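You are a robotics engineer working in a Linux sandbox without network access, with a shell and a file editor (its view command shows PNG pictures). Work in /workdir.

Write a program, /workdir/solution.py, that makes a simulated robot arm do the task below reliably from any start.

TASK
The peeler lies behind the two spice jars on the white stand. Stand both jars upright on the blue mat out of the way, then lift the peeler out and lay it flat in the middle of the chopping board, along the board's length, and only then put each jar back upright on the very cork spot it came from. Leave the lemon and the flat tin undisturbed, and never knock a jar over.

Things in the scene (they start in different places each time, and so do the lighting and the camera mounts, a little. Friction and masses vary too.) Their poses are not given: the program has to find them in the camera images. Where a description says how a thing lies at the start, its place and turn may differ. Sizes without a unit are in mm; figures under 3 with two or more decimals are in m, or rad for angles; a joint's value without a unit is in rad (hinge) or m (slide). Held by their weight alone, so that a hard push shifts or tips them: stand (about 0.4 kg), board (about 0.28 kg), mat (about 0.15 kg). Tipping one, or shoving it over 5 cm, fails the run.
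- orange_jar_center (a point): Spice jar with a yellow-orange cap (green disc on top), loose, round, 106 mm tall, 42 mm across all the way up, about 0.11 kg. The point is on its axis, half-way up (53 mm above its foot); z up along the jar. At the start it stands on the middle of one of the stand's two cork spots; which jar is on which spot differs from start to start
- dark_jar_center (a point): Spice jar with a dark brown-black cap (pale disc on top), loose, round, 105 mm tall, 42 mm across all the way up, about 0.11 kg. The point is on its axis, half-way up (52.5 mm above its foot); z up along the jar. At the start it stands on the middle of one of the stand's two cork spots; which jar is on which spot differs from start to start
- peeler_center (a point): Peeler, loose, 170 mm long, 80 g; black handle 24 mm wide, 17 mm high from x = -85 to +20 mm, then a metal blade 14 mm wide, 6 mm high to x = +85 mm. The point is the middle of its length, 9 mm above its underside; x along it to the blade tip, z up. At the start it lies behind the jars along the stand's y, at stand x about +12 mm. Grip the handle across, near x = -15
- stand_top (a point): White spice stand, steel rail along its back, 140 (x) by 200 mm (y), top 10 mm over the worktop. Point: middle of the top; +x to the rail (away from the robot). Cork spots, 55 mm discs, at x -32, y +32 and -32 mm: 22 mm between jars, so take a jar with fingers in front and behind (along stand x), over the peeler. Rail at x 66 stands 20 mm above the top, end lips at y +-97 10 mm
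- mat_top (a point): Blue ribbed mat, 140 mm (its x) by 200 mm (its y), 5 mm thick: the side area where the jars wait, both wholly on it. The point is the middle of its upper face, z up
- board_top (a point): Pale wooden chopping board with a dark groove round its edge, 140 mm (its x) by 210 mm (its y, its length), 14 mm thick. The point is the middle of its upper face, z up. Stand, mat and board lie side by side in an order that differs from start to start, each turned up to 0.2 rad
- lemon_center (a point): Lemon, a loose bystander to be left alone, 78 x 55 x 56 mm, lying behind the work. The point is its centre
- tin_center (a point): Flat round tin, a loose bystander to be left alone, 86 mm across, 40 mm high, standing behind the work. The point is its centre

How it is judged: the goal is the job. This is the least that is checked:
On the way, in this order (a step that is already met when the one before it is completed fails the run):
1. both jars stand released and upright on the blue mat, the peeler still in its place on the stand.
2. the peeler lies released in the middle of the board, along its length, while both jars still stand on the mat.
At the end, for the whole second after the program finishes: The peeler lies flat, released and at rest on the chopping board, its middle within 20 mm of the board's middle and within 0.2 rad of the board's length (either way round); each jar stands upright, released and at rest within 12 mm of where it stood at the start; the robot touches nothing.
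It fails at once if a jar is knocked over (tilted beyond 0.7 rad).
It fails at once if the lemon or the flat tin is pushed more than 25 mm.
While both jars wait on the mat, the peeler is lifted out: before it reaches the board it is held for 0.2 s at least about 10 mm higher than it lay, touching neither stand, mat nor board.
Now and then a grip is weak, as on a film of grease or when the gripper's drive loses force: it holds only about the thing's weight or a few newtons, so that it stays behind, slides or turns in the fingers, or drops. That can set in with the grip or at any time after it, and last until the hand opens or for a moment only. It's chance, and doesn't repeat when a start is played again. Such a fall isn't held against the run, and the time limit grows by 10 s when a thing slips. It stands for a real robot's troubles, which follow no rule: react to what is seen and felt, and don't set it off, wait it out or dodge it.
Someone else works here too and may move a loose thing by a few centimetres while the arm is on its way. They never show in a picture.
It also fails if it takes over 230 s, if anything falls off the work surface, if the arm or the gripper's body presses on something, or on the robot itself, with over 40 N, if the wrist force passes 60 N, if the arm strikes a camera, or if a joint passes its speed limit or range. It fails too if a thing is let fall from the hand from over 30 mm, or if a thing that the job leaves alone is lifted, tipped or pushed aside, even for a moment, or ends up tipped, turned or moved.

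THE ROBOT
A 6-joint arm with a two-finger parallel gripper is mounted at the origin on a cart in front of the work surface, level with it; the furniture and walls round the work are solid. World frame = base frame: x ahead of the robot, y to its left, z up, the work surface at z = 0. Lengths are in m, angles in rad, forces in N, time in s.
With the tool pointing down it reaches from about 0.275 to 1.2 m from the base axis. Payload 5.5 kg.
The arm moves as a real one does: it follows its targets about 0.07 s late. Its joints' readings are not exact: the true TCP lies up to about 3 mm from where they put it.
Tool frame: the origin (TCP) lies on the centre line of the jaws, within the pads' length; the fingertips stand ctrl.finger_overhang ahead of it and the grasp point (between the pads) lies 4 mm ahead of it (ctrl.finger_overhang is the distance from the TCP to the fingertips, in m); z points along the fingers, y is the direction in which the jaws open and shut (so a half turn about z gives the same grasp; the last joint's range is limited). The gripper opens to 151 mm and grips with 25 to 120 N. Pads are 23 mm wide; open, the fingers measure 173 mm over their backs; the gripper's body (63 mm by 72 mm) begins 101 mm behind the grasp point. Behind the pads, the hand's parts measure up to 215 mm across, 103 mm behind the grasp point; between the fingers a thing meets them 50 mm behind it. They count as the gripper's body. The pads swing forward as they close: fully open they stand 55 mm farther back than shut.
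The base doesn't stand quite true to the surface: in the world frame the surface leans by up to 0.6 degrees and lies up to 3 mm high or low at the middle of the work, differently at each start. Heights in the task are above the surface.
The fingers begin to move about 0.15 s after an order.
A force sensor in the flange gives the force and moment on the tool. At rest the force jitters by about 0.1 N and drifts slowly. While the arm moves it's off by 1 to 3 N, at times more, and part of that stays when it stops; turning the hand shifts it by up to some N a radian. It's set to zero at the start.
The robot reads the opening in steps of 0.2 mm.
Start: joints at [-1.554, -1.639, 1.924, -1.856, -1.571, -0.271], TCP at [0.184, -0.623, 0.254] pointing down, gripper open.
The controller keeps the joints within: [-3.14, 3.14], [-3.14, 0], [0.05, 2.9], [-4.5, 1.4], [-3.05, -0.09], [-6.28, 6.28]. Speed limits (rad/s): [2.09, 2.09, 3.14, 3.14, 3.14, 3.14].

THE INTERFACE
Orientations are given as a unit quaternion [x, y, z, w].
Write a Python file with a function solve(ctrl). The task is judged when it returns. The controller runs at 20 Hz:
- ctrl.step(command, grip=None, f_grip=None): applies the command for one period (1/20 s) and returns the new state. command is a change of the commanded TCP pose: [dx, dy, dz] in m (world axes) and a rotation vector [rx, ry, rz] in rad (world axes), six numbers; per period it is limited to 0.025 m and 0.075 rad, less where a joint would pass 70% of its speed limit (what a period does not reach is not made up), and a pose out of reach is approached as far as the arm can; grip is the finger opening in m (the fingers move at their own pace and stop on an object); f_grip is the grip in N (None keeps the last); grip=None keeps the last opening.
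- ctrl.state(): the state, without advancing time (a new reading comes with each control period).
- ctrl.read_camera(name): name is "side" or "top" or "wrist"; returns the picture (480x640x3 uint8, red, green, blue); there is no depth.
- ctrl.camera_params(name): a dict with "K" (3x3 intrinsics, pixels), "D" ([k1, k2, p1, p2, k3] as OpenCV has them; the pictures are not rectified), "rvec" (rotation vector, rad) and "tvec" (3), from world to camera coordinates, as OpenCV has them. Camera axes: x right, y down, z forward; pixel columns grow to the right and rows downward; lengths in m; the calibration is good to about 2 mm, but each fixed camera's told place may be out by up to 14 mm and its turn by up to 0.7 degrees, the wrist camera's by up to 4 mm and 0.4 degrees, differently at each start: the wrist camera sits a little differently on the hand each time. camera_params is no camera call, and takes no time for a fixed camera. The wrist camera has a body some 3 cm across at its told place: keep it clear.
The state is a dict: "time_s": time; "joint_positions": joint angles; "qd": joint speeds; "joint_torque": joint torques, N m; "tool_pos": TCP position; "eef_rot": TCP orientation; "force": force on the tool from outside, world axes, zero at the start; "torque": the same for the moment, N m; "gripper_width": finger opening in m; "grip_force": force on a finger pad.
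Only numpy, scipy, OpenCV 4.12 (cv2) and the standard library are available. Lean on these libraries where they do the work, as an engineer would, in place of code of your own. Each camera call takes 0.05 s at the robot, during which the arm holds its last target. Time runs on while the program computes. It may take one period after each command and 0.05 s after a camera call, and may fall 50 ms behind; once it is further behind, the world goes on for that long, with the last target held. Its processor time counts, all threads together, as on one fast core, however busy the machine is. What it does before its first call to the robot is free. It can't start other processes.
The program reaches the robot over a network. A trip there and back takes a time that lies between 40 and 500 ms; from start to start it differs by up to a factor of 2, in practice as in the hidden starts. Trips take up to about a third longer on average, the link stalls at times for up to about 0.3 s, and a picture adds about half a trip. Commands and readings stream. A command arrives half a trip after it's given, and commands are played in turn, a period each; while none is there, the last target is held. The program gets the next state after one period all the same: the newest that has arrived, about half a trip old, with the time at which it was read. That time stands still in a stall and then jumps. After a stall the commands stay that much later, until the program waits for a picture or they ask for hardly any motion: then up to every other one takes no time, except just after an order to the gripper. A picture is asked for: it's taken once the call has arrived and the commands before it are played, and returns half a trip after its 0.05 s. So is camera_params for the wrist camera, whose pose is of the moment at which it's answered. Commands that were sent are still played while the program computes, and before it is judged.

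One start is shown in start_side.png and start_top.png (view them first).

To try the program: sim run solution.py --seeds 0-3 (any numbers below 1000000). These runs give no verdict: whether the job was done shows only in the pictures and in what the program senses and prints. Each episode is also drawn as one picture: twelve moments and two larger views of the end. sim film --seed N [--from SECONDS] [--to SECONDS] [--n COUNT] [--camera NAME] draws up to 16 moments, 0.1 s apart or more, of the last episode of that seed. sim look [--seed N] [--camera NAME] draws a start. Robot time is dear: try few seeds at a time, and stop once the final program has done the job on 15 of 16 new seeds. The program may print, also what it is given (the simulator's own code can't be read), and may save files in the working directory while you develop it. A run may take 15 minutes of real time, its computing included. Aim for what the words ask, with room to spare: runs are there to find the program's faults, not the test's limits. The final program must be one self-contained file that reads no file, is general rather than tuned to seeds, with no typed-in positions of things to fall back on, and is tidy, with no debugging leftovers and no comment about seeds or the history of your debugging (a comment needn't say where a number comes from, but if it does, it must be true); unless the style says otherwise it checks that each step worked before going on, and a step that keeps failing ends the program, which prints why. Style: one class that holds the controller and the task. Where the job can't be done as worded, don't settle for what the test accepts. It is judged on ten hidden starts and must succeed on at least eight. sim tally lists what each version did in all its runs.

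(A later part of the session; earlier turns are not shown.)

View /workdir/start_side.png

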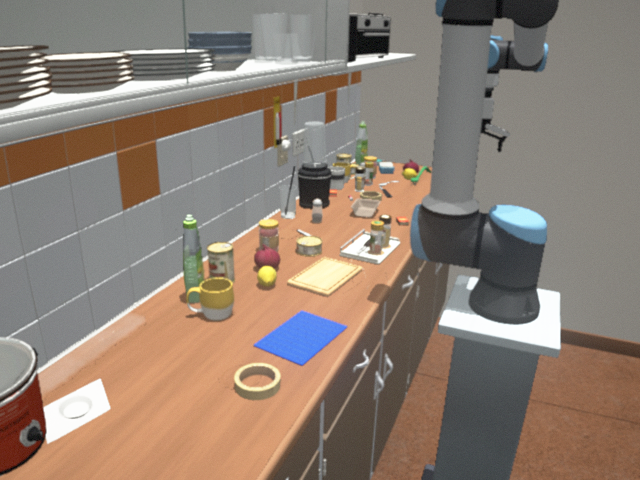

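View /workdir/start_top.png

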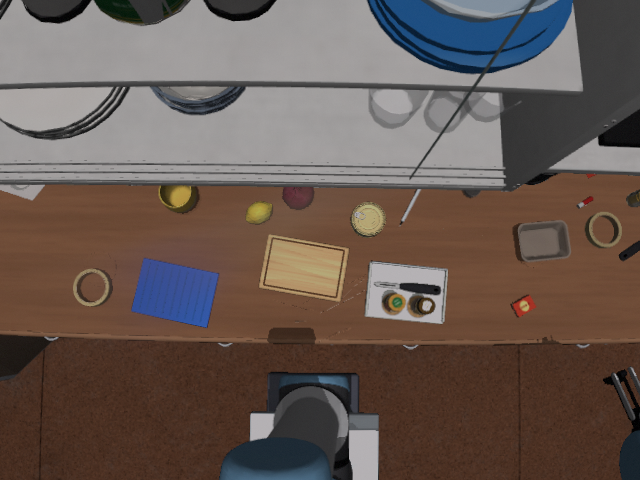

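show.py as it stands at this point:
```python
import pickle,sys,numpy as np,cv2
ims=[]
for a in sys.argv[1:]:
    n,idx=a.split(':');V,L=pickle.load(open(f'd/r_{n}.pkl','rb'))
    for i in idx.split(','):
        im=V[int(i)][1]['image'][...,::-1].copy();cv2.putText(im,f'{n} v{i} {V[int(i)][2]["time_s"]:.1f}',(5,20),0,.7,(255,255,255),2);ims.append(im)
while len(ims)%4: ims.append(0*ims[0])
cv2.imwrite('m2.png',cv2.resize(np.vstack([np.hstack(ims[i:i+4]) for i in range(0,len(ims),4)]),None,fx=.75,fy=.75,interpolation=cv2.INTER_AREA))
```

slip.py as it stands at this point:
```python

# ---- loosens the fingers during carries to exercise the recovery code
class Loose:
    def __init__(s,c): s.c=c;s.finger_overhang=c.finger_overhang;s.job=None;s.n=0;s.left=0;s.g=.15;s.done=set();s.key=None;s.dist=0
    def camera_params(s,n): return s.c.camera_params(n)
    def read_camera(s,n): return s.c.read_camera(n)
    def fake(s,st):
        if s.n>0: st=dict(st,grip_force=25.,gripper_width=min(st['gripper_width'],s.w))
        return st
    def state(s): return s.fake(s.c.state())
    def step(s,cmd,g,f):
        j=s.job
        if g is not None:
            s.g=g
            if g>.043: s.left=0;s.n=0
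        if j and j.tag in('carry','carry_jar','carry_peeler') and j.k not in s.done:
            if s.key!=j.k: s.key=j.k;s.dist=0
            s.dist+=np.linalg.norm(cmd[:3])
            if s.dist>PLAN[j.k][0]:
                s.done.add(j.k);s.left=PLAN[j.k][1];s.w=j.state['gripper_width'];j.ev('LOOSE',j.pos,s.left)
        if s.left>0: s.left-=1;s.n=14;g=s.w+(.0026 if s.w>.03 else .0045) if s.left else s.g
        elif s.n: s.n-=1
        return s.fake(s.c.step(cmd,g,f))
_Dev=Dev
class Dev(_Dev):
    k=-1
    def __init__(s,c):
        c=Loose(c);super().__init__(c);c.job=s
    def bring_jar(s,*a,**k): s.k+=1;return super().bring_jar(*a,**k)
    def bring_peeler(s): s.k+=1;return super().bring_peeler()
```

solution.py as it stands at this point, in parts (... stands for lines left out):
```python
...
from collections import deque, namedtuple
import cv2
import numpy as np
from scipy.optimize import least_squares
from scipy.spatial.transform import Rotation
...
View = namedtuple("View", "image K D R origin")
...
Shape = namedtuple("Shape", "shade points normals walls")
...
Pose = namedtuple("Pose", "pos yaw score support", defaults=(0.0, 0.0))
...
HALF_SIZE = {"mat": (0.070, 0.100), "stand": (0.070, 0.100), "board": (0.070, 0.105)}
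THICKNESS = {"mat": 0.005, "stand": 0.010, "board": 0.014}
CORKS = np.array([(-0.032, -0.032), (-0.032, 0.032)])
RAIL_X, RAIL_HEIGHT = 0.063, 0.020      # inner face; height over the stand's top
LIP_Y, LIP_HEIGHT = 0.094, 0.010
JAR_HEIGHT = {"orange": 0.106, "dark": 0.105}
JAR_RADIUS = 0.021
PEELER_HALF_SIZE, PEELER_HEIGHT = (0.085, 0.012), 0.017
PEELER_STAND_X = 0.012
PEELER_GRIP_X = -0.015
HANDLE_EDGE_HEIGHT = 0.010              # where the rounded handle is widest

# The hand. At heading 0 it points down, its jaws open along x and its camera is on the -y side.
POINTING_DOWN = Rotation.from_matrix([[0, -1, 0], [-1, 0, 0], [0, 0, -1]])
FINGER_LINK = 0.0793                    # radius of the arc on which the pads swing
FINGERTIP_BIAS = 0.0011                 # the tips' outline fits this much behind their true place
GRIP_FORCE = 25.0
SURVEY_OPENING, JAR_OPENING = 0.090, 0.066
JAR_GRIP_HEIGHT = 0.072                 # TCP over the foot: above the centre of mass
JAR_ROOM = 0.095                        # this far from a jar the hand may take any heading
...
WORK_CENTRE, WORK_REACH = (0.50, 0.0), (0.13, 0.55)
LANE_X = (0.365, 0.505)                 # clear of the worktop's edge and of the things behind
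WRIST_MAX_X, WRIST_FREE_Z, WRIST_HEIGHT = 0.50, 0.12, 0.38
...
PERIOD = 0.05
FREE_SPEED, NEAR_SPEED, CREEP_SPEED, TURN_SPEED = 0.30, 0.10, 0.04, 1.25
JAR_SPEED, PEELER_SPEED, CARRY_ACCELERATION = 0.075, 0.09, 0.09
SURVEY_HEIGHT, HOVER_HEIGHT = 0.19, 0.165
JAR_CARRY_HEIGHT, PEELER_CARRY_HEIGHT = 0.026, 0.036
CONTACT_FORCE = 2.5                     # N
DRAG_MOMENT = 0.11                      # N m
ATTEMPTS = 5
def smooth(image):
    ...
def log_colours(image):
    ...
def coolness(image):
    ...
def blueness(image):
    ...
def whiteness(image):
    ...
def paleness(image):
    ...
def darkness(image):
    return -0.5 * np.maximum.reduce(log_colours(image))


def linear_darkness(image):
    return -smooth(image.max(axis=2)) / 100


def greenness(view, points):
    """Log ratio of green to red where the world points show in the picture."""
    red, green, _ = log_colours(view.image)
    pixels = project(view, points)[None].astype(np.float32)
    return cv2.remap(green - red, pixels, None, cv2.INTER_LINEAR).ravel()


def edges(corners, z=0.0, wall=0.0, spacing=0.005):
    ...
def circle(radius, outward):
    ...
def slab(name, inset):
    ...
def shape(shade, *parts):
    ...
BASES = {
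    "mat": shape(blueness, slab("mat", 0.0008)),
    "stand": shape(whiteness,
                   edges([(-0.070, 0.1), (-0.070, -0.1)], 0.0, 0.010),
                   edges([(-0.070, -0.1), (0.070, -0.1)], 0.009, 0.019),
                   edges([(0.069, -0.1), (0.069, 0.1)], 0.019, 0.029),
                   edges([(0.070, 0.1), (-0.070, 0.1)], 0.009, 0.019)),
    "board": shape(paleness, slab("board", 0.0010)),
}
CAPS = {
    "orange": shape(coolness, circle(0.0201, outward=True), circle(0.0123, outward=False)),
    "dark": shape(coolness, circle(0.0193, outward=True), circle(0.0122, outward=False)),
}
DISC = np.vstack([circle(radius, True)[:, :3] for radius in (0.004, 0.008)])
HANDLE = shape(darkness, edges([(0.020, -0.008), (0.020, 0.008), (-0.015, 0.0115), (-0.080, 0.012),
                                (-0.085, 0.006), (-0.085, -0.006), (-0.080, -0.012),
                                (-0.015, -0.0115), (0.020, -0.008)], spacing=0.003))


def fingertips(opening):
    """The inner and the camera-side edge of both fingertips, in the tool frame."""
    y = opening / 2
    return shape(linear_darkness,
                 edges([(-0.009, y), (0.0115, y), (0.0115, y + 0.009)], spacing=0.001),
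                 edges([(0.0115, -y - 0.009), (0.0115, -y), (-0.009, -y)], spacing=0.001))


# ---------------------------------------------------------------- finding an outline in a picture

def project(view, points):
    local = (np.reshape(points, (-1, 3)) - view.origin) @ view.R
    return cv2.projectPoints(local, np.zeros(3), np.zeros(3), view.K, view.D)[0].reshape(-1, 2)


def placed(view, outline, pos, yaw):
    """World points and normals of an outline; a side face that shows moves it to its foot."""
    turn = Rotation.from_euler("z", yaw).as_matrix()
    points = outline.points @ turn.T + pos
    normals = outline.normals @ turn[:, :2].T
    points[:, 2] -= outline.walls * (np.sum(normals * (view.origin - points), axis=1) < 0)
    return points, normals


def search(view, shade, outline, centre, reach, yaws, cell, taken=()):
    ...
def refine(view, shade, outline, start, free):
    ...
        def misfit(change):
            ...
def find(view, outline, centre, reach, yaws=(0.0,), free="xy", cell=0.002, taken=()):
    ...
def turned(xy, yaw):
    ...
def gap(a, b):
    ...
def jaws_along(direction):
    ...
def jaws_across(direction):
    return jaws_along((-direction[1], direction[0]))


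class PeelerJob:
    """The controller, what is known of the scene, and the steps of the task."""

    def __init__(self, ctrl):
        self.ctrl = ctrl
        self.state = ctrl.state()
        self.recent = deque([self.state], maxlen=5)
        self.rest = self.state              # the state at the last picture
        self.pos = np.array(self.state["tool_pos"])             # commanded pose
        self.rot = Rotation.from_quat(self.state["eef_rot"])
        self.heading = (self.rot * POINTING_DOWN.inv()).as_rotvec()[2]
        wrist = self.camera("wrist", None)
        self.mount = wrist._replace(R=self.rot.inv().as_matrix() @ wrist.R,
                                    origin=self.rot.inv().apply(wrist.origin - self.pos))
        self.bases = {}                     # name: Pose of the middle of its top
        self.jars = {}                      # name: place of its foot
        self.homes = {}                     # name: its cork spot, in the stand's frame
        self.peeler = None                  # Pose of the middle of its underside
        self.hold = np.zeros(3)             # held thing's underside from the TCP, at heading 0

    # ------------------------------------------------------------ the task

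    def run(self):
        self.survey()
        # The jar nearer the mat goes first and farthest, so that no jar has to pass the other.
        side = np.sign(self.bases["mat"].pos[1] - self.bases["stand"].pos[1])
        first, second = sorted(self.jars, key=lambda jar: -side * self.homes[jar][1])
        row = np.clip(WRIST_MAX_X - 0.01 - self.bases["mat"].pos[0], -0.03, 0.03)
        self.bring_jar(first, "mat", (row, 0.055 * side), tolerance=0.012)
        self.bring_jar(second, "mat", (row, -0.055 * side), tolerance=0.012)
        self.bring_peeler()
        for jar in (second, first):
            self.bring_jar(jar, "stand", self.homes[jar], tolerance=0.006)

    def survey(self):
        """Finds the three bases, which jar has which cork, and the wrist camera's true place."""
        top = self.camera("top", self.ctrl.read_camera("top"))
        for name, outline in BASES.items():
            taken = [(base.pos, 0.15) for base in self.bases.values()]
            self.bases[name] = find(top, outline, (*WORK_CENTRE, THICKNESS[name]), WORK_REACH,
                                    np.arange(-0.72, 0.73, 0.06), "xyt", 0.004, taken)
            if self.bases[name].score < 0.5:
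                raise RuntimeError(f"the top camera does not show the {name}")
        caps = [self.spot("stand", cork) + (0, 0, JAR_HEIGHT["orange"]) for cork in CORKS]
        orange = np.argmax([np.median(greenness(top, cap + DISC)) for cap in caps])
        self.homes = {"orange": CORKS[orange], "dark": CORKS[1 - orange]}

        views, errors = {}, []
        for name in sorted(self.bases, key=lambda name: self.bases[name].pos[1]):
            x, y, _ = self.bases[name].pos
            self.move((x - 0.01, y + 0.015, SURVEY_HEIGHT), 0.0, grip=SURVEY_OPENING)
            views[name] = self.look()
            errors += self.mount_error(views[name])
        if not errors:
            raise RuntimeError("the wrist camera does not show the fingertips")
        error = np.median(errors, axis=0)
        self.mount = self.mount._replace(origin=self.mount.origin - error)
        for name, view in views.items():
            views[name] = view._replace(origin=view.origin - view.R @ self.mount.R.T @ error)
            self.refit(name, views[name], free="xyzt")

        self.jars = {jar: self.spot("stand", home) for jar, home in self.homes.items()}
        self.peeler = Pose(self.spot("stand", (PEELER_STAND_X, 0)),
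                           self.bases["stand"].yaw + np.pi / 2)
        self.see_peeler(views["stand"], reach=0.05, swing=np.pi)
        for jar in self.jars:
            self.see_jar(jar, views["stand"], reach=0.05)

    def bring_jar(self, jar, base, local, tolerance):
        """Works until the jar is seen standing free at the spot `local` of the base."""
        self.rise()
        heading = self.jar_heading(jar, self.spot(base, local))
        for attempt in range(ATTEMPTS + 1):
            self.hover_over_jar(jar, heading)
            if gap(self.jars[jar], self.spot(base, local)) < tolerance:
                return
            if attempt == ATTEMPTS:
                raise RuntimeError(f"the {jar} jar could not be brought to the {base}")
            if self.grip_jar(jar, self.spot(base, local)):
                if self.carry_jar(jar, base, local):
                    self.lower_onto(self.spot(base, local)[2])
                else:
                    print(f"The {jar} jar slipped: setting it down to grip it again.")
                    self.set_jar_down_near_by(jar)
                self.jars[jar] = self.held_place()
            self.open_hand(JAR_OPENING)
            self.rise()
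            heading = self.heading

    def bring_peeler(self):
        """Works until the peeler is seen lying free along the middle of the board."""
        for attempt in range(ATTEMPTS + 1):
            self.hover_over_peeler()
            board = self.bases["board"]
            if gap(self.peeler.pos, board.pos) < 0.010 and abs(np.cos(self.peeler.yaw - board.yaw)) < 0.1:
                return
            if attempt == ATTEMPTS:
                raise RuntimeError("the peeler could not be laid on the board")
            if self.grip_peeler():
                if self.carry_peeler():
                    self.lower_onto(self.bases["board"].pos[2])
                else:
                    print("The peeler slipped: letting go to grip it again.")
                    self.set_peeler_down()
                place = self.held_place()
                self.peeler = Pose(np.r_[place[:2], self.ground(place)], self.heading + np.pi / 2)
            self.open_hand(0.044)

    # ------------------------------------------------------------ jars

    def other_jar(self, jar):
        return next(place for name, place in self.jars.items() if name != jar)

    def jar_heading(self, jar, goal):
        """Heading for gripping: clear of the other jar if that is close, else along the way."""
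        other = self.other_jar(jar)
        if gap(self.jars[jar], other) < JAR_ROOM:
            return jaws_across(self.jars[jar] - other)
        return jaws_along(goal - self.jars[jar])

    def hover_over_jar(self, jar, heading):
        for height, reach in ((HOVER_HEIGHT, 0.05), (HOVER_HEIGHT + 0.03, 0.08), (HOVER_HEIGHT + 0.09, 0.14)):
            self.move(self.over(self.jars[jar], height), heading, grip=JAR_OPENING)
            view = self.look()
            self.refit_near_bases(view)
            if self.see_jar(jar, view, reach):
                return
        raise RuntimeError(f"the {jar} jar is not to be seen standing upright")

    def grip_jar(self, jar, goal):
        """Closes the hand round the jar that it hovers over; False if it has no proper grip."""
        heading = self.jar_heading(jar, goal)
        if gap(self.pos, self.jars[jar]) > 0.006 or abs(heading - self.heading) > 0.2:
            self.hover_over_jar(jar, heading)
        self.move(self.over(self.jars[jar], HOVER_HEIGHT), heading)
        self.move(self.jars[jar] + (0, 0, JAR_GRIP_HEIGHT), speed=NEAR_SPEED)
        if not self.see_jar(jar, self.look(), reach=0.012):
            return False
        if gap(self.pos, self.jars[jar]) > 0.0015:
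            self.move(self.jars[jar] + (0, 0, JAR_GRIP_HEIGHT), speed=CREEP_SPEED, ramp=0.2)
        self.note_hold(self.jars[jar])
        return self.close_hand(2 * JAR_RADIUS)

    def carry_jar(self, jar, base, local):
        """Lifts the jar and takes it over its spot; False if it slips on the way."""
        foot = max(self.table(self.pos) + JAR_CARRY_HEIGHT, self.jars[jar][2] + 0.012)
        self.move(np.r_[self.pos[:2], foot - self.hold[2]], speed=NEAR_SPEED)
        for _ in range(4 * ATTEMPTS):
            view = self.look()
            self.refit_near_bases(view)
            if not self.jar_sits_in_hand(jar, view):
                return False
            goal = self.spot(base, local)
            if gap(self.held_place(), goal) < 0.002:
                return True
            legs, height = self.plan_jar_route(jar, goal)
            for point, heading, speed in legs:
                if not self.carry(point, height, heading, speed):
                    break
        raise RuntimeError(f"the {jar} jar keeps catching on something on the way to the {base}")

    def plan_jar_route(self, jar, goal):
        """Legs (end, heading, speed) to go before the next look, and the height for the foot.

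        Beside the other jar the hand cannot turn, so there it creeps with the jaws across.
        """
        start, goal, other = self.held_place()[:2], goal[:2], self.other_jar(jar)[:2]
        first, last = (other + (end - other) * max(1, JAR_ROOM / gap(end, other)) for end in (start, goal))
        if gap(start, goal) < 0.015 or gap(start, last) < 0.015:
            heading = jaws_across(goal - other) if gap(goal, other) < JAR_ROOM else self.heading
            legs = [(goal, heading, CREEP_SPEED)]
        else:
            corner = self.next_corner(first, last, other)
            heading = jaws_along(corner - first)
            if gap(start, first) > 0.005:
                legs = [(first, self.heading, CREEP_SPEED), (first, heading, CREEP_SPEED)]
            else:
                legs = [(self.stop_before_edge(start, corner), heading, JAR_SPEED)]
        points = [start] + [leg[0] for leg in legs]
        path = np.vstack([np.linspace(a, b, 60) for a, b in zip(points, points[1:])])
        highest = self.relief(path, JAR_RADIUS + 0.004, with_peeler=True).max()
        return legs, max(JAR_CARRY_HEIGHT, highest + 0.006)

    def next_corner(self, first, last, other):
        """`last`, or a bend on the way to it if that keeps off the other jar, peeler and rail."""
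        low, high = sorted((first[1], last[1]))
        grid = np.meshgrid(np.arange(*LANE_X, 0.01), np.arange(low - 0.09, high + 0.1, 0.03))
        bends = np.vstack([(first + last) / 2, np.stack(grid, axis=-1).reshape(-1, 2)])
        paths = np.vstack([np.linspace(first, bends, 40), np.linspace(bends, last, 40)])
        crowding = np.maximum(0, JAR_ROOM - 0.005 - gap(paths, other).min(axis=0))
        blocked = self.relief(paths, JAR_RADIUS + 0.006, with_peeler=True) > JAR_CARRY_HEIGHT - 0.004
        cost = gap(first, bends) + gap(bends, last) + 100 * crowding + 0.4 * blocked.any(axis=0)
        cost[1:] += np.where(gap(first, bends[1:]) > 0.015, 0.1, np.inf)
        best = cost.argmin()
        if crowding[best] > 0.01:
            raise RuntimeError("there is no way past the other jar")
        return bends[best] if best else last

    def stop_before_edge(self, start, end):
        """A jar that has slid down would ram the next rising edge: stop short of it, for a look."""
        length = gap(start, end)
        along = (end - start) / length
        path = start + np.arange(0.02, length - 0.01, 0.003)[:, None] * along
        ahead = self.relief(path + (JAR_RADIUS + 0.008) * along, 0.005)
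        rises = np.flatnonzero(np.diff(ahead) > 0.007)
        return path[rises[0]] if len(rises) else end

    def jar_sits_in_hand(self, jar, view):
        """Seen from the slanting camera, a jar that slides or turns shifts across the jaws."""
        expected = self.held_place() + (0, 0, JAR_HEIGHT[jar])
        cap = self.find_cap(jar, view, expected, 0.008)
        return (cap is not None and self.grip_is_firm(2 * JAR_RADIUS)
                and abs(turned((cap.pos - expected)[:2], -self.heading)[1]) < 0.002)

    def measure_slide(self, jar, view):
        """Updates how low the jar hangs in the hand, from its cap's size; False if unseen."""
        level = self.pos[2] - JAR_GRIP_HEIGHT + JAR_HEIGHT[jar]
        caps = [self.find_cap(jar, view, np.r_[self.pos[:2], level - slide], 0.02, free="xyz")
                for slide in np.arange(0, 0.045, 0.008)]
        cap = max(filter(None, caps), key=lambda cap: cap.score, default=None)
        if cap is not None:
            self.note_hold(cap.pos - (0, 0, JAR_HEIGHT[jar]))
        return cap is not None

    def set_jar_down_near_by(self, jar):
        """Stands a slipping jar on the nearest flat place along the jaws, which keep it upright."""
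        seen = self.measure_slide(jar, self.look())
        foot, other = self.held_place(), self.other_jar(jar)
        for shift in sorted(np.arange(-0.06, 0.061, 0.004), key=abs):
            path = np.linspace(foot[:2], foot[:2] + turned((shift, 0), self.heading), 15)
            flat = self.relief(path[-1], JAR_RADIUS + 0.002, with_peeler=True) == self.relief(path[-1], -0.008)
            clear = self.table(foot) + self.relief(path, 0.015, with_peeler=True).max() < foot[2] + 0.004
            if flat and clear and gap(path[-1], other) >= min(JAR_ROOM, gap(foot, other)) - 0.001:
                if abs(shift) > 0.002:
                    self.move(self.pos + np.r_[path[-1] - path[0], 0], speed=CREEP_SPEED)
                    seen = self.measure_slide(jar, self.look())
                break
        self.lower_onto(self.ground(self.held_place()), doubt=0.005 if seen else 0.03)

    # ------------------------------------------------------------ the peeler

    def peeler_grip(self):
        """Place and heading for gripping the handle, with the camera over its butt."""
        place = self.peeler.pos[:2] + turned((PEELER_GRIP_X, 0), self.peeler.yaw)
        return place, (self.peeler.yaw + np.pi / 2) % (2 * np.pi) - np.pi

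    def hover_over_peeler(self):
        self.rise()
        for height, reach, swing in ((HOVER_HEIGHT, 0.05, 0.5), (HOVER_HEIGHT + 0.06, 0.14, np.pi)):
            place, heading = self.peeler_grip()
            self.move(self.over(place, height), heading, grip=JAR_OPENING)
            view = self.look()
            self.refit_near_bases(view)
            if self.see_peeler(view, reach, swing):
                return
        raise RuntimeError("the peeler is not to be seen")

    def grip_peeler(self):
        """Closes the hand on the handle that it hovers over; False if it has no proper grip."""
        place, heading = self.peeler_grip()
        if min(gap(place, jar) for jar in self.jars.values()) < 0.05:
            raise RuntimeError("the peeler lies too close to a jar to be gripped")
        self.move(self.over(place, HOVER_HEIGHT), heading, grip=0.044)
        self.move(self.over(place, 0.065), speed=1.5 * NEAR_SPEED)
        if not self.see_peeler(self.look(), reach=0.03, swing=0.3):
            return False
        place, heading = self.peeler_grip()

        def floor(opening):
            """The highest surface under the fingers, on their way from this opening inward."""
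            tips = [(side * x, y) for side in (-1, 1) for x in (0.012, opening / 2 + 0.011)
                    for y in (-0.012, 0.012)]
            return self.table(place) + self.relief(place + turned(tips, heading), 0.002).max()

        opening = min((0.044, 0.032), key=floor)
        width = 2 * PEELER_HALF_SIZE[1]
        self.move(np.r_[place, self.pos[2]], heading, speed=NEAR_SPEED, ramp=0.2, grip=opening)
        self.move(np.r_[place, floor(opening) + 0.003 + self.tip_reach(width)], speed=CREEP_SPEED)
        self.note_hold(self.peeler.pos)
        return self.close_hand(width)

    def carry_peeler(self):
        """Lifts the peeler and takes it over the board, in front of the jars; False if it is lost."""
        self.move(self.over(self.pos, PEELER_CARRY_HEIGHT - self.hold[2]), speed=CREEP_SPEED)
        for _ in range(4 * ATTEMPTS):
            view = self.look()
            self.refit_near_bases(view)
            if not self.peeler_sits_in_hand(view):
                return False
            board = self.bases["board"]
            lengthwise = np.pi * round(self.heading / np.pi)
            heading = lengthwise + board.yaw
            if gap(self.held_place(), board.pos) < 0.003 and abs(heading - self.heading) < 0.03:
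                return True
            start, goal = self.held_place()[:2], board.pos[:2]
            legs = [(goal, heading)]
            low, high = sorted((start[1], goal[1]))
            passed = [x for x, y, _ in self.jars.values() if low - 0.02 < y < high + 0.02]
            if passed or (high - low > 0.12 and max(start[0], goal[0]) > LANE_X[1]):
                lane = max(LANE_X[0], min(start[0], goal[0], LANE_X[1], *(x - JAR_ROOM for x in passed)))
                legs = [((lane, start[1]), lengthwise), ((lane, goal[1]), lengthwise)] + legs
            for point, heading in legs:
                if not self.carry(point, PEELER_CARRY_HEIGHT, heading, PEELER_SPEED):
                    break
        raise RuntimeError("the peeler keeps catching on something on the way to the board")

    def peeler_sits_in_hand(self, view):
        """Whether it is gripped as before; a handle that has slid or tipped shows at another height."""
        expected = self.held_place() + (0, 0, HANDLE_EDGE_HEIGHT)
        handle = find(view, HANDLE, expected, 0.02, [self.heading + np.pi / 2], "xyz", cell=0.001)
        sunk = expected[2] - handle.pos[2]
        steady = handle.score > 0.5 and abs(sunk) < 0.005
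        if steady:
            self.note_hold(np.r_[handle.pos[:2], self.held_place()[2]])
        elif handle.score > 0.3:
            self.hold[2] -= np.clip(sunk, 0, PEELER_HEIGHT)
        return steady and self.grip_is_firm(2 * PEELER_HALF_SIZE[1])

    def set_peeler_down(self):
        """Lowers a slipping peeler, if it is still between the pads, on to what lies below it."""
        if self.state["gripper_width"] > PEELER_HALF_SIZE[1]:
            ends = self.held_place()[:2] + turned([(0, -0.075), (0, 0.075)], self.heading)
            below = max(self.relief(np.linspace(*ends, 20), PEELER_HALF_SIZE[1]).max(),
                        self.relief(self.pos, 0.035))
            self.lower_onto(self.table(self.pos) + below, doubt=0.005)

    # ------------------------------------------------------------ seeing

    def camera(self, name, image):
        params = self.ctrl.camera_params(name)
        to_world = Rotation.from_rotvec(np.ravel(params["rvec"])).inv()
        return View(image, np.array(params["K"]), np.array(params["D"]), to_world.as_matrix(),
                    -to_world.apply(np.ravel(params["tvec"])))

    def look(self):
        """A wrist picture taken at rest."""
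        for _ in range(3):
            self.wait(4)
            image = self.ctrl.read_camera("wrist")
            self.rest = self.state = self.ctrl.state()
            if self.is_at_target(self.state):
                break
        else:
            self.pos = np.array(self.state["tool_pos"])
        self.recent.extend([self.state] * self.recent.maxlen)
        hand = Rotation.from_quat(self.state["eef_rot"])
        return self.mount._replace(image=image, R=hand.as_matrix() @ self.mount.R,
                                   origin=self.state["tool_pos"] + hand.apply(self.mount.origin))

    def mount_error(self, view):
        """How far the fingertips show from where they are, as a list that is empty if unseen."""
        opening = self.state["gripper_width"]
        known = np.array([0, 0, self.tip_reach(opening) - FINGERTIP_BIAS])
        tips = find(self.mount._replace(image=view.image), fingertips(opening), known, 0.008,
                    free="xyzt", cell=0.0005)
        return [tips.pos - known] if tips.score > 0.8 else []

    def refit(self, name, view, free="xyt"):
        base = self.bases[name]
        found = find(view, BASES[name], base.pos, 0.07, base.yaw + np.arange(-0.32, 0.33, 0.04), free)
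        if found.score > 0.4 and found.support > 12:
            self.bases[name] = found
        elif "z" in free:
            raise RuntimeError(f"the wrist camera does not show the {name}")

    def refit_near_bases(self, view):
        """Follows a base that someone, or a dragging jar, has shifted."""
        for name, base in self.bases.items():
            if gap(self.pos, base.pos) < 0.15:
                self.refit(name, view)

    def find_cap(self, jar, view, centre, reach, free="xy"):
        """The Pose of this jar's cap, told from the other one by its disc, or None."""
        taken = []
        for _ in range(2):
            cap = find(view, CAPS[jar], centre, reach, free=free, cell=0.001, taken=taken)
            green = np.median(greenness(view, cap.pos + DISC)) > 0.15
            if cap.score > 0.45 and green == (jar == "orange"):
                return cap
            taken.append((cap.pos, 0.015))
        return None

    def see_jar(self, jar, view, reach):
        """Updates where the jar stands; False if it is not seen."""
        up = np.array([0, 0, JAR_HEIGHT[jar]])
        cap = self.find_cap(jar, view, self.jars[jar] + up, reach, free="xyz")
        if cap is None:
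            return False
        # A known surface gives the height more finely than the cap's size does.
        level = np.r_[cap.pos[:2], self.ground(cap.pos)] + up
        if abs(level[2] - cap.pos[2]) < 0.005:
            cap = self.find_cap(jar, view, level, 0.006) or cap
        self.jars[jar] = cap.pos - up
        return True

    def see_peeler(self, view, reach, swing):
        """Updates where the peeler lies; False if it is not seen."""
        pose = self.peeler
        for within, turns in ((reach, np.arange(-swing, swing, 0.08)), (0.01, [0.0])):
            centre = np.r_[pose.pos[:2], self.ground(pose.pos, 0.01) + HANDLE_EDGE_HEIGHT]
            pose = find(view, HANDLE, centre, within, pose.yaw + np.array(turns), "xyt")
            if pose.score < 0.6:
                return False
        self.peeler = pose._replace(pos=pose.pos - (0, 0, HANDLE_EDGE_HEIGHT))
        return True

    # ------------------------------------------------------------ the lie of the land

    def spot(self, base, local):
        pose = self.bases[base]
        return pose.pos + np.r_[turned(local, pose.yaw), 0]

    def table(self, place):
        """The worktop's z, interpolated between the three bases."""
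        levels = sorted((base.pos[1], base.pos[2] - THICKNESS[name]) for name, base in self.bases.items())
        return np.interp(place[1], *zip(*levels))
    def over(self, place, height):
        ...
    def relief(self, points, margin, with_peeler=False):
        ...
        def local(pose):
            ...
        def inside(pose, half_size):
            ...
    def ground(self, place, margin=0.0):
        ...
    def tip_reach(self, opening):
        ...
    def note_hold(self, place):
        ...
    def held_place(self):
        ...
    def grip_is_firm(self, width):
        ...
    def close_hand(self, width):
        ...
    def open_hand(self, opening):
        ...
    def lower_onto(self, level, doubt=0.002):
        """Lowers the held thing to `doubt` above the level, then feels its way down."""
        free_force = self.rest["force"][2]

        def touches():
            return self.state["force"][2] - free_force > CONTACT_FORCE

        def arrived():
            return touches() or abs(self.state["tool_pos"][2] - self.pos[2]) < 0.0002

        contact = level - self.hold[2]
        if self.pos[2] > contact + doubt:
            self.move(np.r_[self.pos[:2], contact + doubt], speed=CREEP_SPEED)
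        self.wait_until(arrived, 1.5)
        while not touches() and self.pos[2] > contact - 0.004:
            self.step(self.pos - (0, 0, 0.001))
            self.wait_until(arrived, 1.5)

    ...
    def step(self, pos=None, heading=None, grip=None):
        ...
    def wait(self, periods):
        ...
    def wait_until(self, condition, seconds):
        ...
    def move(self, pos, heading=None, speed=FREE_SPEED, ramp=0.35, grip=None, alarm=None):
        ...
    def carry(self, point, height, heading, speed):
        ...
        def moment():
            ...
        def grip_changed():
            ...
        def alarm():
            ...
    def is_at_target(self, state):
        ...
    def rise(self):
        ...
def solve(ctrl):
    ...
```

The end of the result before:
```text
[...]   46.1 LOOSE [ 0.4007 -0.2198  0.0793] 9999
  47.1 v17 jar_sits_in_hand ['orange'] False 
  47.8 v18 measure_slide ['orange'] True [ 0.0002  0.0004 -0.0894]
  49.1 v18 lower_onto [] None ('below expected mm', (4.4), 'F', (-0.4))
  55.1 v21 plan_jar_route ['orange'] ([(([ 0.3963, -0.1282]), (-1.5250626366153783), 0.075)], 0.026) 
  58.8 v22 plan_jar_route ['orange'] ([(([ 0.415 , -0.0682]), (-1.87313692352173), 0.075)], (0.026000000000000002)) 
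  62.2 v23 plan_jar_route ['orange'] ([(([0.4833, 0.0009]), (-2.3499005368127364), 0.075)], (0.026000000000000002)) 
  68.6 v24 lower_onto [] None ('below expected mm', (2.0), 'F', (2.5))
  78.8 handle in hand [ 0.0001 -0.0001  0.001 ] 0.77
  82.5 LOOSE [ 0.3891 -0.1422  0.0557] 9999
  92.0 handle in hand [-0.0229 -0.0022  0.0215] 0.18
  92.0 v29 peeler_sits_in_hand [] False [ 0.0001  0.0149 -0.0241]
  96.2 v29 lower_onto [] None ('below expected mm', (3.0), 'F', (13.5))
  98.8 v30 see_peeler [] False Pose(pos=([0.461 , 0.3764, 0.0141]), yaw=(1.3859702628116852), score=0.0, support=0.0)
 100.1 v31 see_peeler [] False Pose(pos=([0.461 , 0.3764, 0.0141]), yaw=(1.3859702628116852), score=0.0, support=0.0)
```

```bash
cd /workdir; python3 show.py 04973:27,28,30,31,32,33,7,9; grep -E " v(26|27|28|30|31|32|33) " d/r_04973.txt | cut -c1-200
```

View /workdir/m2.png

```text
  86.4 v26 refit ['stand'] None Pose(pos=([0.4438, 0.2188, 0.0084]), yaw=(-0.05760351196132454), score=0.7941176470588235, support=(54.000000000000014))
  86.4 v26 see_peeler [] True Pose(pos=([0.4574, 0.2205, 0.0084]), yaw=(1.5609491266070472), score=0.963855421686747, support=(12.751327914691178))
  88.2 v27 see_peeler [] True Pose(pos=([0.4579, 0.2205, 0.0084]), yaw=(1.5554418046927654), score=0.891566265060241, support=(8.738879287163817))
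  90.4 v27 close_hand [] True (0.020313, 24.58473334557766)
  90.4 v27 grip_peeler [] True 
  92.0 v28 refit ['stand'] None Pose(pos=([0.4447, 0.2192, 0.0084]), yaw=(-0.05592849287727888), score=0.5073529411764706, support=(30.999999999999968))
  92.0 v28 peeler_sits_in_hand [] True [-0.0002  0.0127 -0.024 ]
 106.7 v30 refit ['board'] None Pose(pos=([ 0.4291, -0.0949,  0.0103]), yaw=(-0.18089154340442928), score=0.7785714285714286, support=(49.0))
 106.7 v30 see_peeler [] False Pose(pos=([ 0.426 , -0.108 ,  0.0103]), yaw=(1.3899546372494902), score=0.0, support=0.0)
 108.0 v31 refit ['board'] None Pose(pos=([ 0.4291, -0.095 ,  0.0103]), yaw=(-0.18539206474920977), score=0.8714285714285714, support=(50.000000000000014))
 108.0 v31 see_peeler [] True Pose(pos=([0.4294, 0.0079, 0.011 ]), yaw=(-1.7190345974558476), score=0.7108433734939759, support=(6.885240478034449))
 113.0 v32 see_peeler [] False Pose(pos=([0.4294, 0.0079, 0.011 ]), yaw=(-1.7190345974558476), score=0.7108433734939759, support=(6.885240478034449))
 113.0 v32 grip_peeler [] False 
 114.8 v33 refit ['board'] None Pose(pos=([ 0.4291, -0.095 ,  0.0103]), yaw=(-0.18539206474920977), score=0.8714285714285714, support=(50.000000000000014))
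 114.8 v33 see_peeler [] True Pose(pos=([0.4309, 0.0163, 0.0111]), yaw=(-1.7089319468930662), score=0.6626506024096386, support=(8.320714465511804))
```

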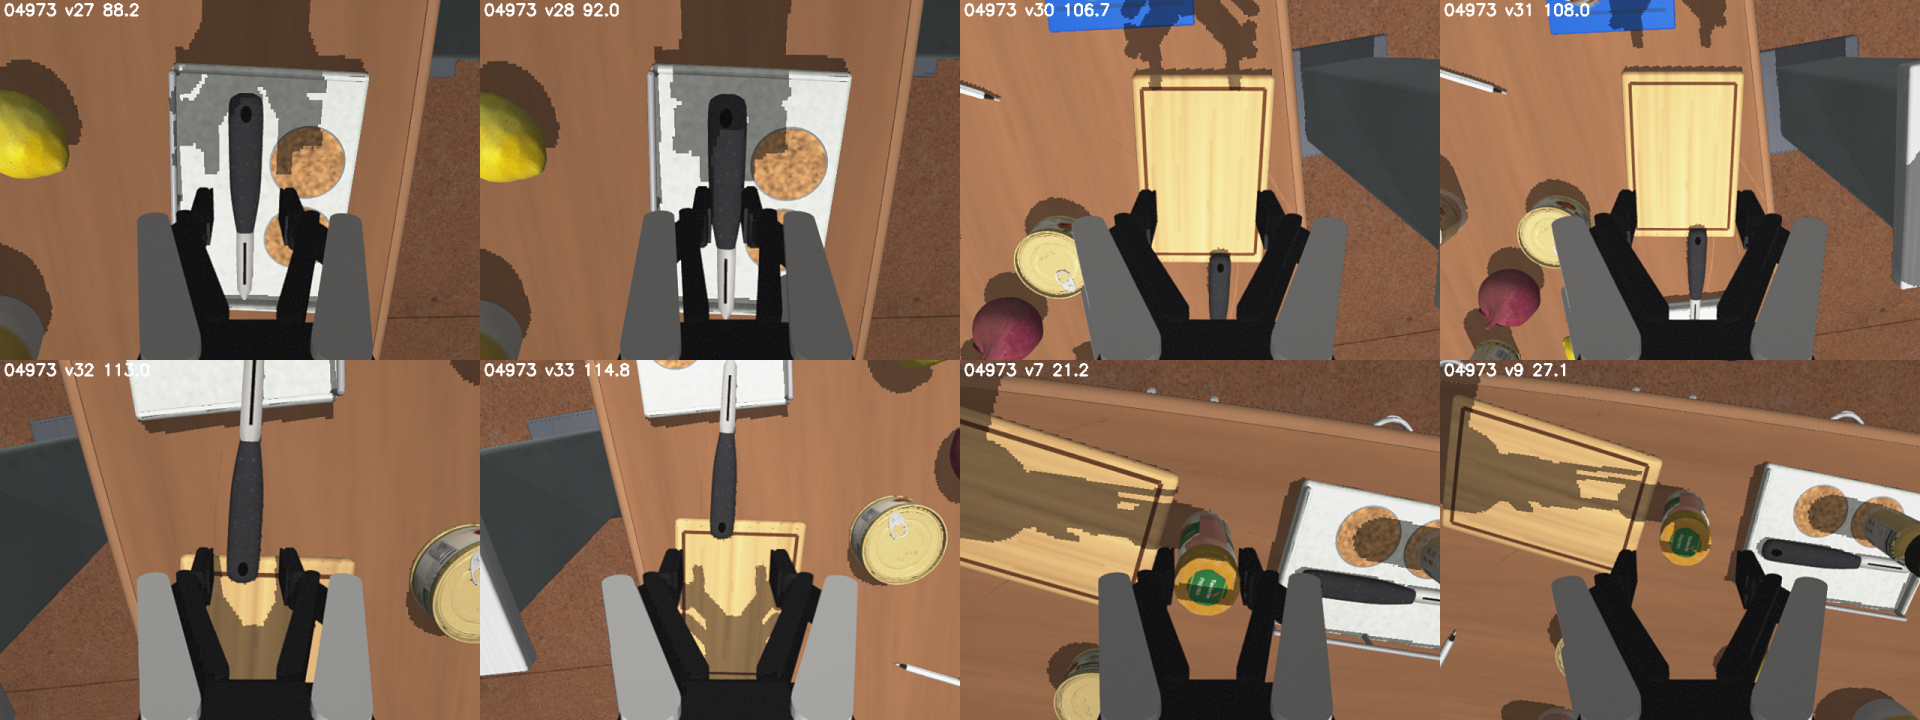

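```bash
cd /workdir; python3 - <<'E'
s=open('solution.py').read()
def rep(a,b,n=1):
    global s
    assert s.count(a)==n,(a,s.count(a)); s=s.replace(a,b)
a=s.index('    def see_peeler');b=s.index('    # ------------------------------------------------------------ the lie')
s=s[:a]+'''    def see_peeler(self, view, reach, swing):
        """Updates where the peeler lies, either way round; False if it is not seen."""
        up = np.array([0, 0, HANDLE_EDGE_HEIGHT])
        yaws = self.peeler.yaw + np.arange(-swing, swing, 0.08)
        handle = max((find(view, HANDLE, self.peeler.pos + up, reach + extra, yaws + flip, "xyzt")
                      for flip, extra in ((0, 0), (np.pi, 0.065))), key=lambda handle: handle.score)
        if handle.score < 0.65:
            return False
        # Unless it rests across an edge, the known surface gives the height more finely.
        level = np.r_[handle.pos[:2], self.ground(handle.pos)] + up
        if handle.pos[2] - level[2] < 0.007:
            handle = find(view, HANDLE, level, 0.01, [handle.yaw], "xyt")
        self.peeler = handle._replace(pos=handle.pos - up)
        return True

'''+s[b:]
rep('reach=0.05, swing=np.pi)','reach=0.05, swing=0.5)')
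rep('''        for height, reach, swing in ((HOVER_HEIGHT, 0.05, 0.5), (HOVER_HEIGHT + 0.06, 0.14, np.pi)):
            place, heading = self.peeler_grip()
            self.move(self.over(place, height), heading, grip=JAR_OPENING)
            view = self.look()
''','''        place, heading = self.peeler_grip()
        sweep = [(aside, HOVER_HEIGHT + 0.06, 0.14, np.pi / 2) for aside in (0.0, 0.12, -0.12)]
        for aside, height, reach, swing in [(0.0, HOVER_HEIGHT, 0.07, 0.5)] + sweep:
            self.move(self.over(place + (0, aside), height), heading, grip=JAR_OPENING)
            view = self.look()
''')
rep("for jar in self.jars.values()) < 0.05:","for jar in self.jars.values()) < 0.07:")
rep('''        if not self.see_peeler(self.look(), reach=0.03, swing=0.3):
            return False
''','''        if not self.see_peeler(self.look(), reach=0.03, swing=0.3) or gap(self.peeler_grip()[0], place) > 0.015:
            return False
''')
rep('''        self.move(np.r_[place, floor(opening) + 0.003 + self.tip_reach(width)], speed=CREEP_SPEED)
''','''        tips = max(floor(opening), self.peeler.pos[2] - 0.003) + 0.003
        self.move(np.r_[place, tips + self.tip_reach(width)], speed=CREEP_SPEED)
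''')
rep('''        self.move(self.over(place, 0.065), speed''','''        self.move(self.over(place, 0.075), speed''')
rep('''        for _ in range(4 * ATTEMPTS):
            view = self.look()
            self.refit_near_bases(view)
            if not self.peeler_sits_in_hand(view):
''','''        calm = True
        for _ in range(ATTEMPTS):
            view = self.look()
            self.refit_near_bases(view)
            if not self.peeler_sits_in_hand(view, leeway=PEELER_LEEWAY if calm else 0.003):
''')
rep('''            for point, heading in legs:
                if not self.carry(point, PEELER_CARRY_HEIGHT, heading, PEELER_SPEED):
                    break
''','''            calm = all(self.carry(point, PEELER_CARRY_HEIGHT, facing, PEELER_SPEED) for point, facing in legs)
''')
rep("def peeler_sits_in_hand(self, view):","def peeler_sits_in_hand(self, view, leeway):")
rep("abs(sunk) < 0.005","abs(sunk) < leeway")
rep('''self.lower_onto(self.bases["board"].pos[2])''','''self.lower_onto(self.bases["board"].pos[2], doubt=PEELER_LEEWAY)''')
rep("below, doubt=0.005)","below, doubt=PEELER_LEEWAY)")
rep("self.pos[2] > contact - 0.004:","self.pos[2] > contact - min(doubt + 0.002, 0.008):")
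rep("HANDLE_EDGE_HEIGHT = 0.010 ","PEELER_LEEWAY = 0.007                   # doubt about how low it hangs in the hand\nHANDLE_EDGE_HEIGHT = 0.010 ")
open('solution.py','w').write(s)
s=open('slip.py').read()
s=s.replace("if s.n>0: st=","if s.n>0 and s.w>.03: st=").replace("s.left=PLAN[j.k][1];","s.left=PLAN[j.k][1];")
s=s.replace("        if s.n>0 and s.w>.03: st=dict(st,grip_force=25.,gripper_width=min(st['gripper_width'],s.w))","        if s.n>0 and s.w>.03: st=dict(st,grip_force=25.,gripper_width=min(st['gripper_width'],s.w))\n        elif s.n>0 and st['gripper_width']>s.w: st=dict(st,grip_force=25.,gripper_width=s.w)")
open('slip.py','w').write(s)
E
cat > t6.py <<'E'
import pickle,numpy as np,time
from solution import *
np.set_printoptions(precision=4,suppress=True)
V,L=pickle.load(open('d/r_04973.pkl','rb'))
j=PeelerJob.__new__(PeelerJob);j.bases=dict(stand=Pose(np.array([.4438,.2188,.0084]),-.057),board=Pose(np.array([.429,-.095,.0103]),-.18),mat=Pose(np.array([.465,-.35,.0]),-.14))
for i,p,y,r,sw in((2,[.457,.22,.0084],1.5,.05,.5),(26,[.457,.22,.0084],1.5,.07,.5),(27,[.457,.22,.0084],1.5,.03,.3),(30,[.426,-.108,.0103],1.39,.07,.5),(31,[.426,-.108,.0103],1.39,.14,1.57),(32,[.43,.01,.011],-1.7,.03,.3),(33,[.43,.01,.011],-1.7,.07,.5),(12,[.48,-.4,0],1.5,.14,1.57)):
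    j.peeler=Pose(np.array(p),y);t=time.time();print(i,j.see_peeler(View(**V[i][1]),r,sw),j.peeler,time.time()-t)
E
python3 t6.py
```

```text
2 True Pose(pos=array([0.4564, 0.2232, 0.0084]), yaw=np.float64(1.5570724546465247), score=0.963855421686747, support=np.float64(12.751327914691178)) 0.10504722595214844
26 True Pose(pos=array([0.4574, 0.2206, 0.0084]), yaw=np.float64(1.561153494132293), score=0.963855421686747, support=np.float64(11.76140878498436)) 0.10496139526367188
27 True Pose(pos=array([0.4579, 0.2206, 0.0084]), yaw=np.float64(1.555002321196184), score=0.891566265060241, support=np.float64(8.73887928716384)) 0.07074785232543945
30 False Pose(pos=array([ 0.426 , -0.108 ,  0.0103]), yaw=1.39, score=0.0, support=0.0) 0.0892794132232666
31 True Pose(pos=array([ 0.4444, -0.1988,  0.0098]), yaw=np.float64(-0.2027793946952348), score=0.5060240963855421, support=np.float64(1.3591183940955816)) 0.31479597091674805
32 True Pose(pos=array([0.4415, 0.0797, 0.0079]), yaw=np.float64(1.3738317126815347), score=0.9397590361445783, support=np.float64(12.731519222333635)) 0.05774974822998047
33 True Pose(pos=array([0.4417, 0.0796, 0.0076]), yaw=np.float64(1.3760234451274564), score=1.0, support=np.float64(12.781210765182337)) 0.0911564826965332
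12 False Pose(pos=array([ 0.48, -0.4 ,  0.  ]), yaw=1.5, score=0.0, support=0.0) 0.2971067428588867
```

```bash
cd /workdir; python3 - <<'E'
s=open('solution.py').read()
def rep(a,b,n=1):
    global s
    assert s.count(a)==n,(a,s.count(a)); s=s.replace(a,b)
a=s.index('def greenness');b=s.index('def edges')
s=s[:a]+'''def greenness(image):
    red, green, _ = log_colours(image)
    return green - red


'''+s[b:]
rep('''def placed(view''','''def shade_at(view, shade, points):
    """The median of a shade where the world points show in the picture."""
    pixels = project(view, points)[None].astype(np.float32)
    return np.median(cv2.remap(shade(view.image), pixels, None, cv2.INTER_LINEAR))


def placed(view''')
rep("np.median(greenness(top, cap + DISC))","shade_at(top, greenness, cap + DISC)")
rep("np.median(greenness(view, cap.pos + DISC))","shade_at(view, greenness, cap.pos + DISC)")
rep('''        handle = max((find(view, HANDLE, self.peeler.pos + up, reach + extra, yaws + flip, "xyzt")
                      for flip, extra in ((0, 0), (np.pi, 0.065))), key=lambda handle: handle.score)
        if handle.score < 0.65:
            return False
''','''
        def plausible(handle):
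            inside = handle.pos + np.c_[turned(HANDLE_AXIS, handle.yaw), np.zeros(len(HANDLE_AXIS))]
            return (handle.score > 0.65 and 0 < handle.pos[2] - self.table(handle.pos) < 0.045
                    and shade_at(view, whiteness, inside) > -0.45)

        handles = [find(view, HANDLE, self.peeler.pos + up, reach + extra, yaws + flip, "xyzt")
                   for flip, extra in ((0, 0), (np.pi, 0.065))]
        handle = max(filter(plausible, handles), key=lambda handle: handle.score, default=None)
        if handle is None:
            return False
''')
rep('''

def fingertips''','''HANDLE_AXIS = np.linspace((-0.060, 0), (0.010, 0), 15)


def fingertips''')
open('solution.py','w').write(s)
E
python3 t6.py
rm d/r_*; (cat solution.py devtail.py slip.py; echo 'PLAN=[(.06,9999),(.21,6),(.15,8),(.25,5),(.12,9999)]') > devslip.py; sim run devslip.py --seeds 2,5 ; grep -hE "LOOSE| carry \[|lower_onto|measure|sits.*False|see_.*False|handle in|see_peeler" d/r_*.txt | cut -c1-180
```

```text
2 True Pose(pos=array([0.4564, 0.2232, 0.0084]), yaw=np.float64(1.5570724546465247), score=0.963855421686747, support=np.float64(12.751327914691178)) 0.11980652809143066
26 True Pose(pos=array([0.4574, 0.2206, 0.0084]), yaw=np.float64(1.561153494132293), score=0.963855421686747, support=np.float64(11.76140878498436)) 0.12049484252929688
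27 True Pose(pos=array([0.4579, 0.2206, 0.0084]), yaw=np.float64(1.555002321196184), score=0.891566265060241, support=np.float64(8.73887928716384)) 0.08485269546508789
30 False Pose(pos=array([ 0.426 , -0.108 ,  0.0103]), yaw=1.39, score=0.0, support=0.0) 0.09853076934814453
31 False Pose(pos=array([ 0.426 , -0.108 ,  0.0103]), yaw=1.39, score=0.0, support=0.0) 0.32320451736450195
32 True Pose(pos=array([0.4415, 0.0797, 0.0079]), yaw=np.float64(1.3738317126815347), score=0.9397590361445783, support=np.float64(12.731519222333635)) 0.06757307052612305
33 True Pose(pos=array([0.4417, 0.0796, 0.0076]), yaw=np.float64(1.3760234451274564), score=1.0, support=np.float64(12.781210765182337)) 0.10337448120117188
12 False Pose(pos=array([ 0.48, -0.4 ,  0.  ]), yaw=1.5, score=0.0, support=0.0) 0.3387329578399658
seed 2: ran (208.98 s, 6.59 s of it while the program computed)
  peaks (forces smoothed over 0.04 s; joint_speed as a share of its limit): {'wrist_N': 19.6, 'joint_speed': 0.39}; upsets: ['mat was moved 19 mm at 2.7 s']
  printed:
    The orange jar slipped: setting it down to grip it again.
    The dark jar slipped: setting it down to grip it again.
    The peeler slipped: letting go to grip it again.
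    The dark jar slipped: setting it down to grip it again.
    The orange jar slipped: setting it down to grip it again.
    d/r_32451 order ['mat', 'board', 'stand'] alarms 3 looks 65
    jar err mm [0.7, 1.7] peeler 1.6 -0.004
seed 5: ran (168.1 s, 6.06 s of it while the program computed)
  peaks (forces smoothed over 0.04 s; joint_speed as a share of its limit): {'wrist_N': 17.83, 'joint_speed': 0.48}
  printed:
    The dark jar slipped: setting it down to grip it again.
    The orange jar slipped: setting it down to grip it again.
    The peeler slipped: letting go to grip it again.
    The orange jar slipped: setting it down to grip it again.
    The dark jar slipped: setting it down to grip it again.
    d/r_33557 order ['stand', 'mat', 'board'] alarms 4 looks 55
    jar err mm [3.1, 2.3] peeler 0.3 -0.007
seed 2 drawn, picture: /workdir/pics/film_22_2.png
seed 5 drawn, picture: /workdir/pics/film_22_5.png
2 run
   7.3 v2 see_peeler [] True Pose(pos=([0.4573, 0.2206, 0.0085]), yaw=(1.5578896087985428), score=0.9759036144578314, support=(12.761408784984335))
  18.4 LOOSE [0.4111 0.1446 0.096 ] 9999
  19.4 v6 carry [] False (([0.4202, 0.073 , 0.0955]), (-1.44))
  20.2 v7 jar_sits_in_hand ['orange'] False 
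  21.0 v8 measure_slide ['orange'] True [-0.0006  0.0051 -0.0968]
  25.3 v8 lower_onto [] None ('below expected mm', (7.8), 'F', (-0.2))
  45.5 v13 lower_onto [] None ('below expected mm', (1.0), 'F', (5.7))
  63.5 LOOSE [0.422  0.056  0.0953] 6
  64.8 v20 jar_sits_in_hand ['dark'] False 
  65.6 v21 measure_slide ['dark'] True [ 0.0003 -0.0013 -0.0941]
  67.7 v21 lower_onto [] None ('below expected mm', (-2.9), 'F', (8.8))
  83.1 v25 lower_onto [] None ('below expected mm', (0.0), 'F', (3.6))
  88.2 v27 see_peeler [] True Pose(pos=([0.4574, 0.2205, 0.0085]), yaw=(1.5603184911310393), score=0.9759036144578314, support=(12.761408784984328))
  90.1 v28 see_peeler [] True Pose(pos=([0.4577, 0.2207, 0.0085]), yaw=(1.5578739478948227), score=0.9036144578313253, support=(9.730117238156788))
  94.2 handle in hand [ 0.     -0.0001  0.0012] 0.71
  97.3 LOOSE [0.4448 0.0798 0.0575] 8
  98.2 v29 carry [] False (([0.4373, 0.0047, 0.057 ]), (-0.18))
  99.0 handle in hand [-0.0129 -0.0101  0.0146] 0.34
  99.0 v30 peeler_sits_in_hand [] False [ 0.      0.0149 -0.024 ]
 101.5 v31 see_peeler [] True Pose(pos=([0.4459, 0.0771, 0.0134]), yaw=(1.3893447260597949), score=0.8795180722891566, support=(6.00663441550193))
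 103.9 v32 see_peeler [] True Pose(pos=([0.4468, 0.0822, 0.0092]), yaw=(1.3873565150423453), score=0.927710843373494, support=(7.781150634084284))
 108.3 handle in hand [-0.0001 -0.0004  0.0046] 0.76
 112.0 handle in hand [0.     0.0003 0.0022] 0.72
 116.5 v34 lower_onto [] None ('below expected mm', (0.0), 'F', (23.1))
 119.2 v35 see_peeler [] True Pose(pos=([ 0.4283, -0.0946,  0.0103]), yaw=(1.3962600586949359), score=0.9518072289156626, support=(11.749918084773942))
 131.8 LOOSE [ 0.4887 -0.07    0.0945] 5
 132.7 v39 carry [] False (([ 0.4865, -0.0072,  0.0949]), (-1.53))
 133.4 v40 jar_sits_in_hand ['dark'] False 
 134.2 v41 measure_slide ['dark'] True [ 0.0001 -0.0002 -0.0817]
 136.3 v41 lower_onto [] None ('below expected mm', (-1.3), 'F', (2.6))
 156.6 v48 lower_onto [] None ('below expected mm', (0.0), 'F', (9.8))
 169.3 LOOSE [ 0.4821 -0.3092  0.0935] 9999
 171.4 v53 jar_sits_in_hand ['orange'] False 
 172.3 v54 measure_slide ['orange'] True [-0.0005  0.0018 -0.0931]
 174.0 v55 measure_slide ['orange'] True [-0.0002  0.0011 -0.0932]
 177.4 v55 lower_onto [] None ('below expected mm', (7.1), 'F', (-0.1))
 205.0 v63 lower_onto [] None ('below expected mm', (0.0), 'F', (9.0))
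   7.2 v2 see_peeler [] True Pose(pos=([ 0.4473, -0.1966,  0.005 ]), yaw=(1.5337027662698803), score=0.9759036144578314, support=(12.760701983724955))
  19.1 LOOSE [ 0.4074 -0.1121  0.094 ] 9999
  23.1 v7 carry [] False (([ 0.4365, -0.0239,  0.095 ]), (-1.99))
  23.7 v8 jar_sits_in_hand ['dark'] False 
  24.4 v9 measure_slide ['dark'] True [-0.0013  0.0011 -0.0944]
  25.9 v10 measure_slide ['dark'] True [-0.0008  0.0024 -0.0966]
  29.6 v10 lower_onto [] None ('below expected mm', (7.4), 'F', (-0.2))
  42.2 v14 lower_onto [] None ('below expected mm', (0.0), 'F', (7.5))
  59.8 LOOSE [ 0.44   -0.0364  0.0948] 6
  60.5 v20 carry [] False (([0.4723, 0.0038, 0.0952]), (-2.25))
  61.1 v21 jar_sits_in_hand ['orange'] False 
  61.8 v22 measure_slide ['orange'] True [ 0.      0.0002 -0.0933]
  62.3 v22 lower_onto [] None ('below expected mm', (1.3), 'F', (16.1))
  72.7 v26 lower_onto [] None ('below expected mm', (1.0), 'F', (13.8))
  77.7 v28 see_peeler [] True Pose(pos=([ 0.4475, -0.1964,  0.005 ]), yaw=(1.5388561335612), score=0.963855421686747, support=(12.751327914691146))
  79.3 v29 see_peeler [] True Pose(pos=([ 0.4475, -0.1966,  0.005 ]), yaw=(1.5414202884849761), score=0.9036144578313253, support=(9.731529301696048))
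  83.2 handle in hand [ 0.     -0.0001  0.0014] 0.71
  86.7 LOOSE [ 0.3965 -0.1377  0.0557] 8
  87.6 v30 carry [] False (([ 0.3965, -0.0616,  0.0564]), (0.0))
  88.2 handle in hand [ 0.0147  0.0425 -0.0056] 0.3
  88.2 v31 peeler_sits_in_hand [] False [ 0.      0.0149 -0.0297]
  90.7 v32 see_peeler [] True Pose(pos=([ 0.3966, -0.1119,  0.0059]), yaw=(1.601180637443227), score=0.9397590361445783, support=(8.77114762888828))
  92.9 v33 see_peeler [] True Pose(pos=([ 0.3971, -0.1122,  0.0059]), yaw=(1.6030431893286279), score=0.9397590361445783, support=(7.781210765182356))
  96.9 handle in hand [-0.0001  0.0001  0.0014] 0.8
 108.1 handle in hand [-0.     -0.0002  0.001 ] 0.75
 112.6 v35 lower_onto [] None ('below expected mm', (2.0), 'F', (3.2))
 115.0 v36 see_peeler [] True Pose(pos=([0.4608, 0.3764, 0.014 ]), yaw=(1.3919145343186647), score=0.9879518072289156, support=(12.771136140914248))
 126.6 LOOSE [ 0.4108 -0.1893  0.0933] 5
 127.3 v40 carry [] False (([ 0.3993, -0.2201,  0.093 ]), (-1.93))
 128.1 v41 jar_sits_in_hand ['orange'] False 
 128.7 v42 measure_slide ['orange'] True [-0.      0.0015 -0.0899]
 129.2 v42 lower_onto [] None ('below expected mm', (2.9), 'F', (14.8))
 140.1 LOOSE [0.4705 0.0422 0.0956] 9999
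 142.5 v47 jar_sits_in_hand ['dark'] False 
 143.3 v48 measure_slide ['dark'] True [ 0.0012 -0.0016 -0.0922]
 148.8 v48 lower_onto [] None ('below expected mm', (7.0), 'F', (0.4))
 164.3 v53 lower_onto [] None ('below expected mm', (-1.0), 'F', (5.2))
```

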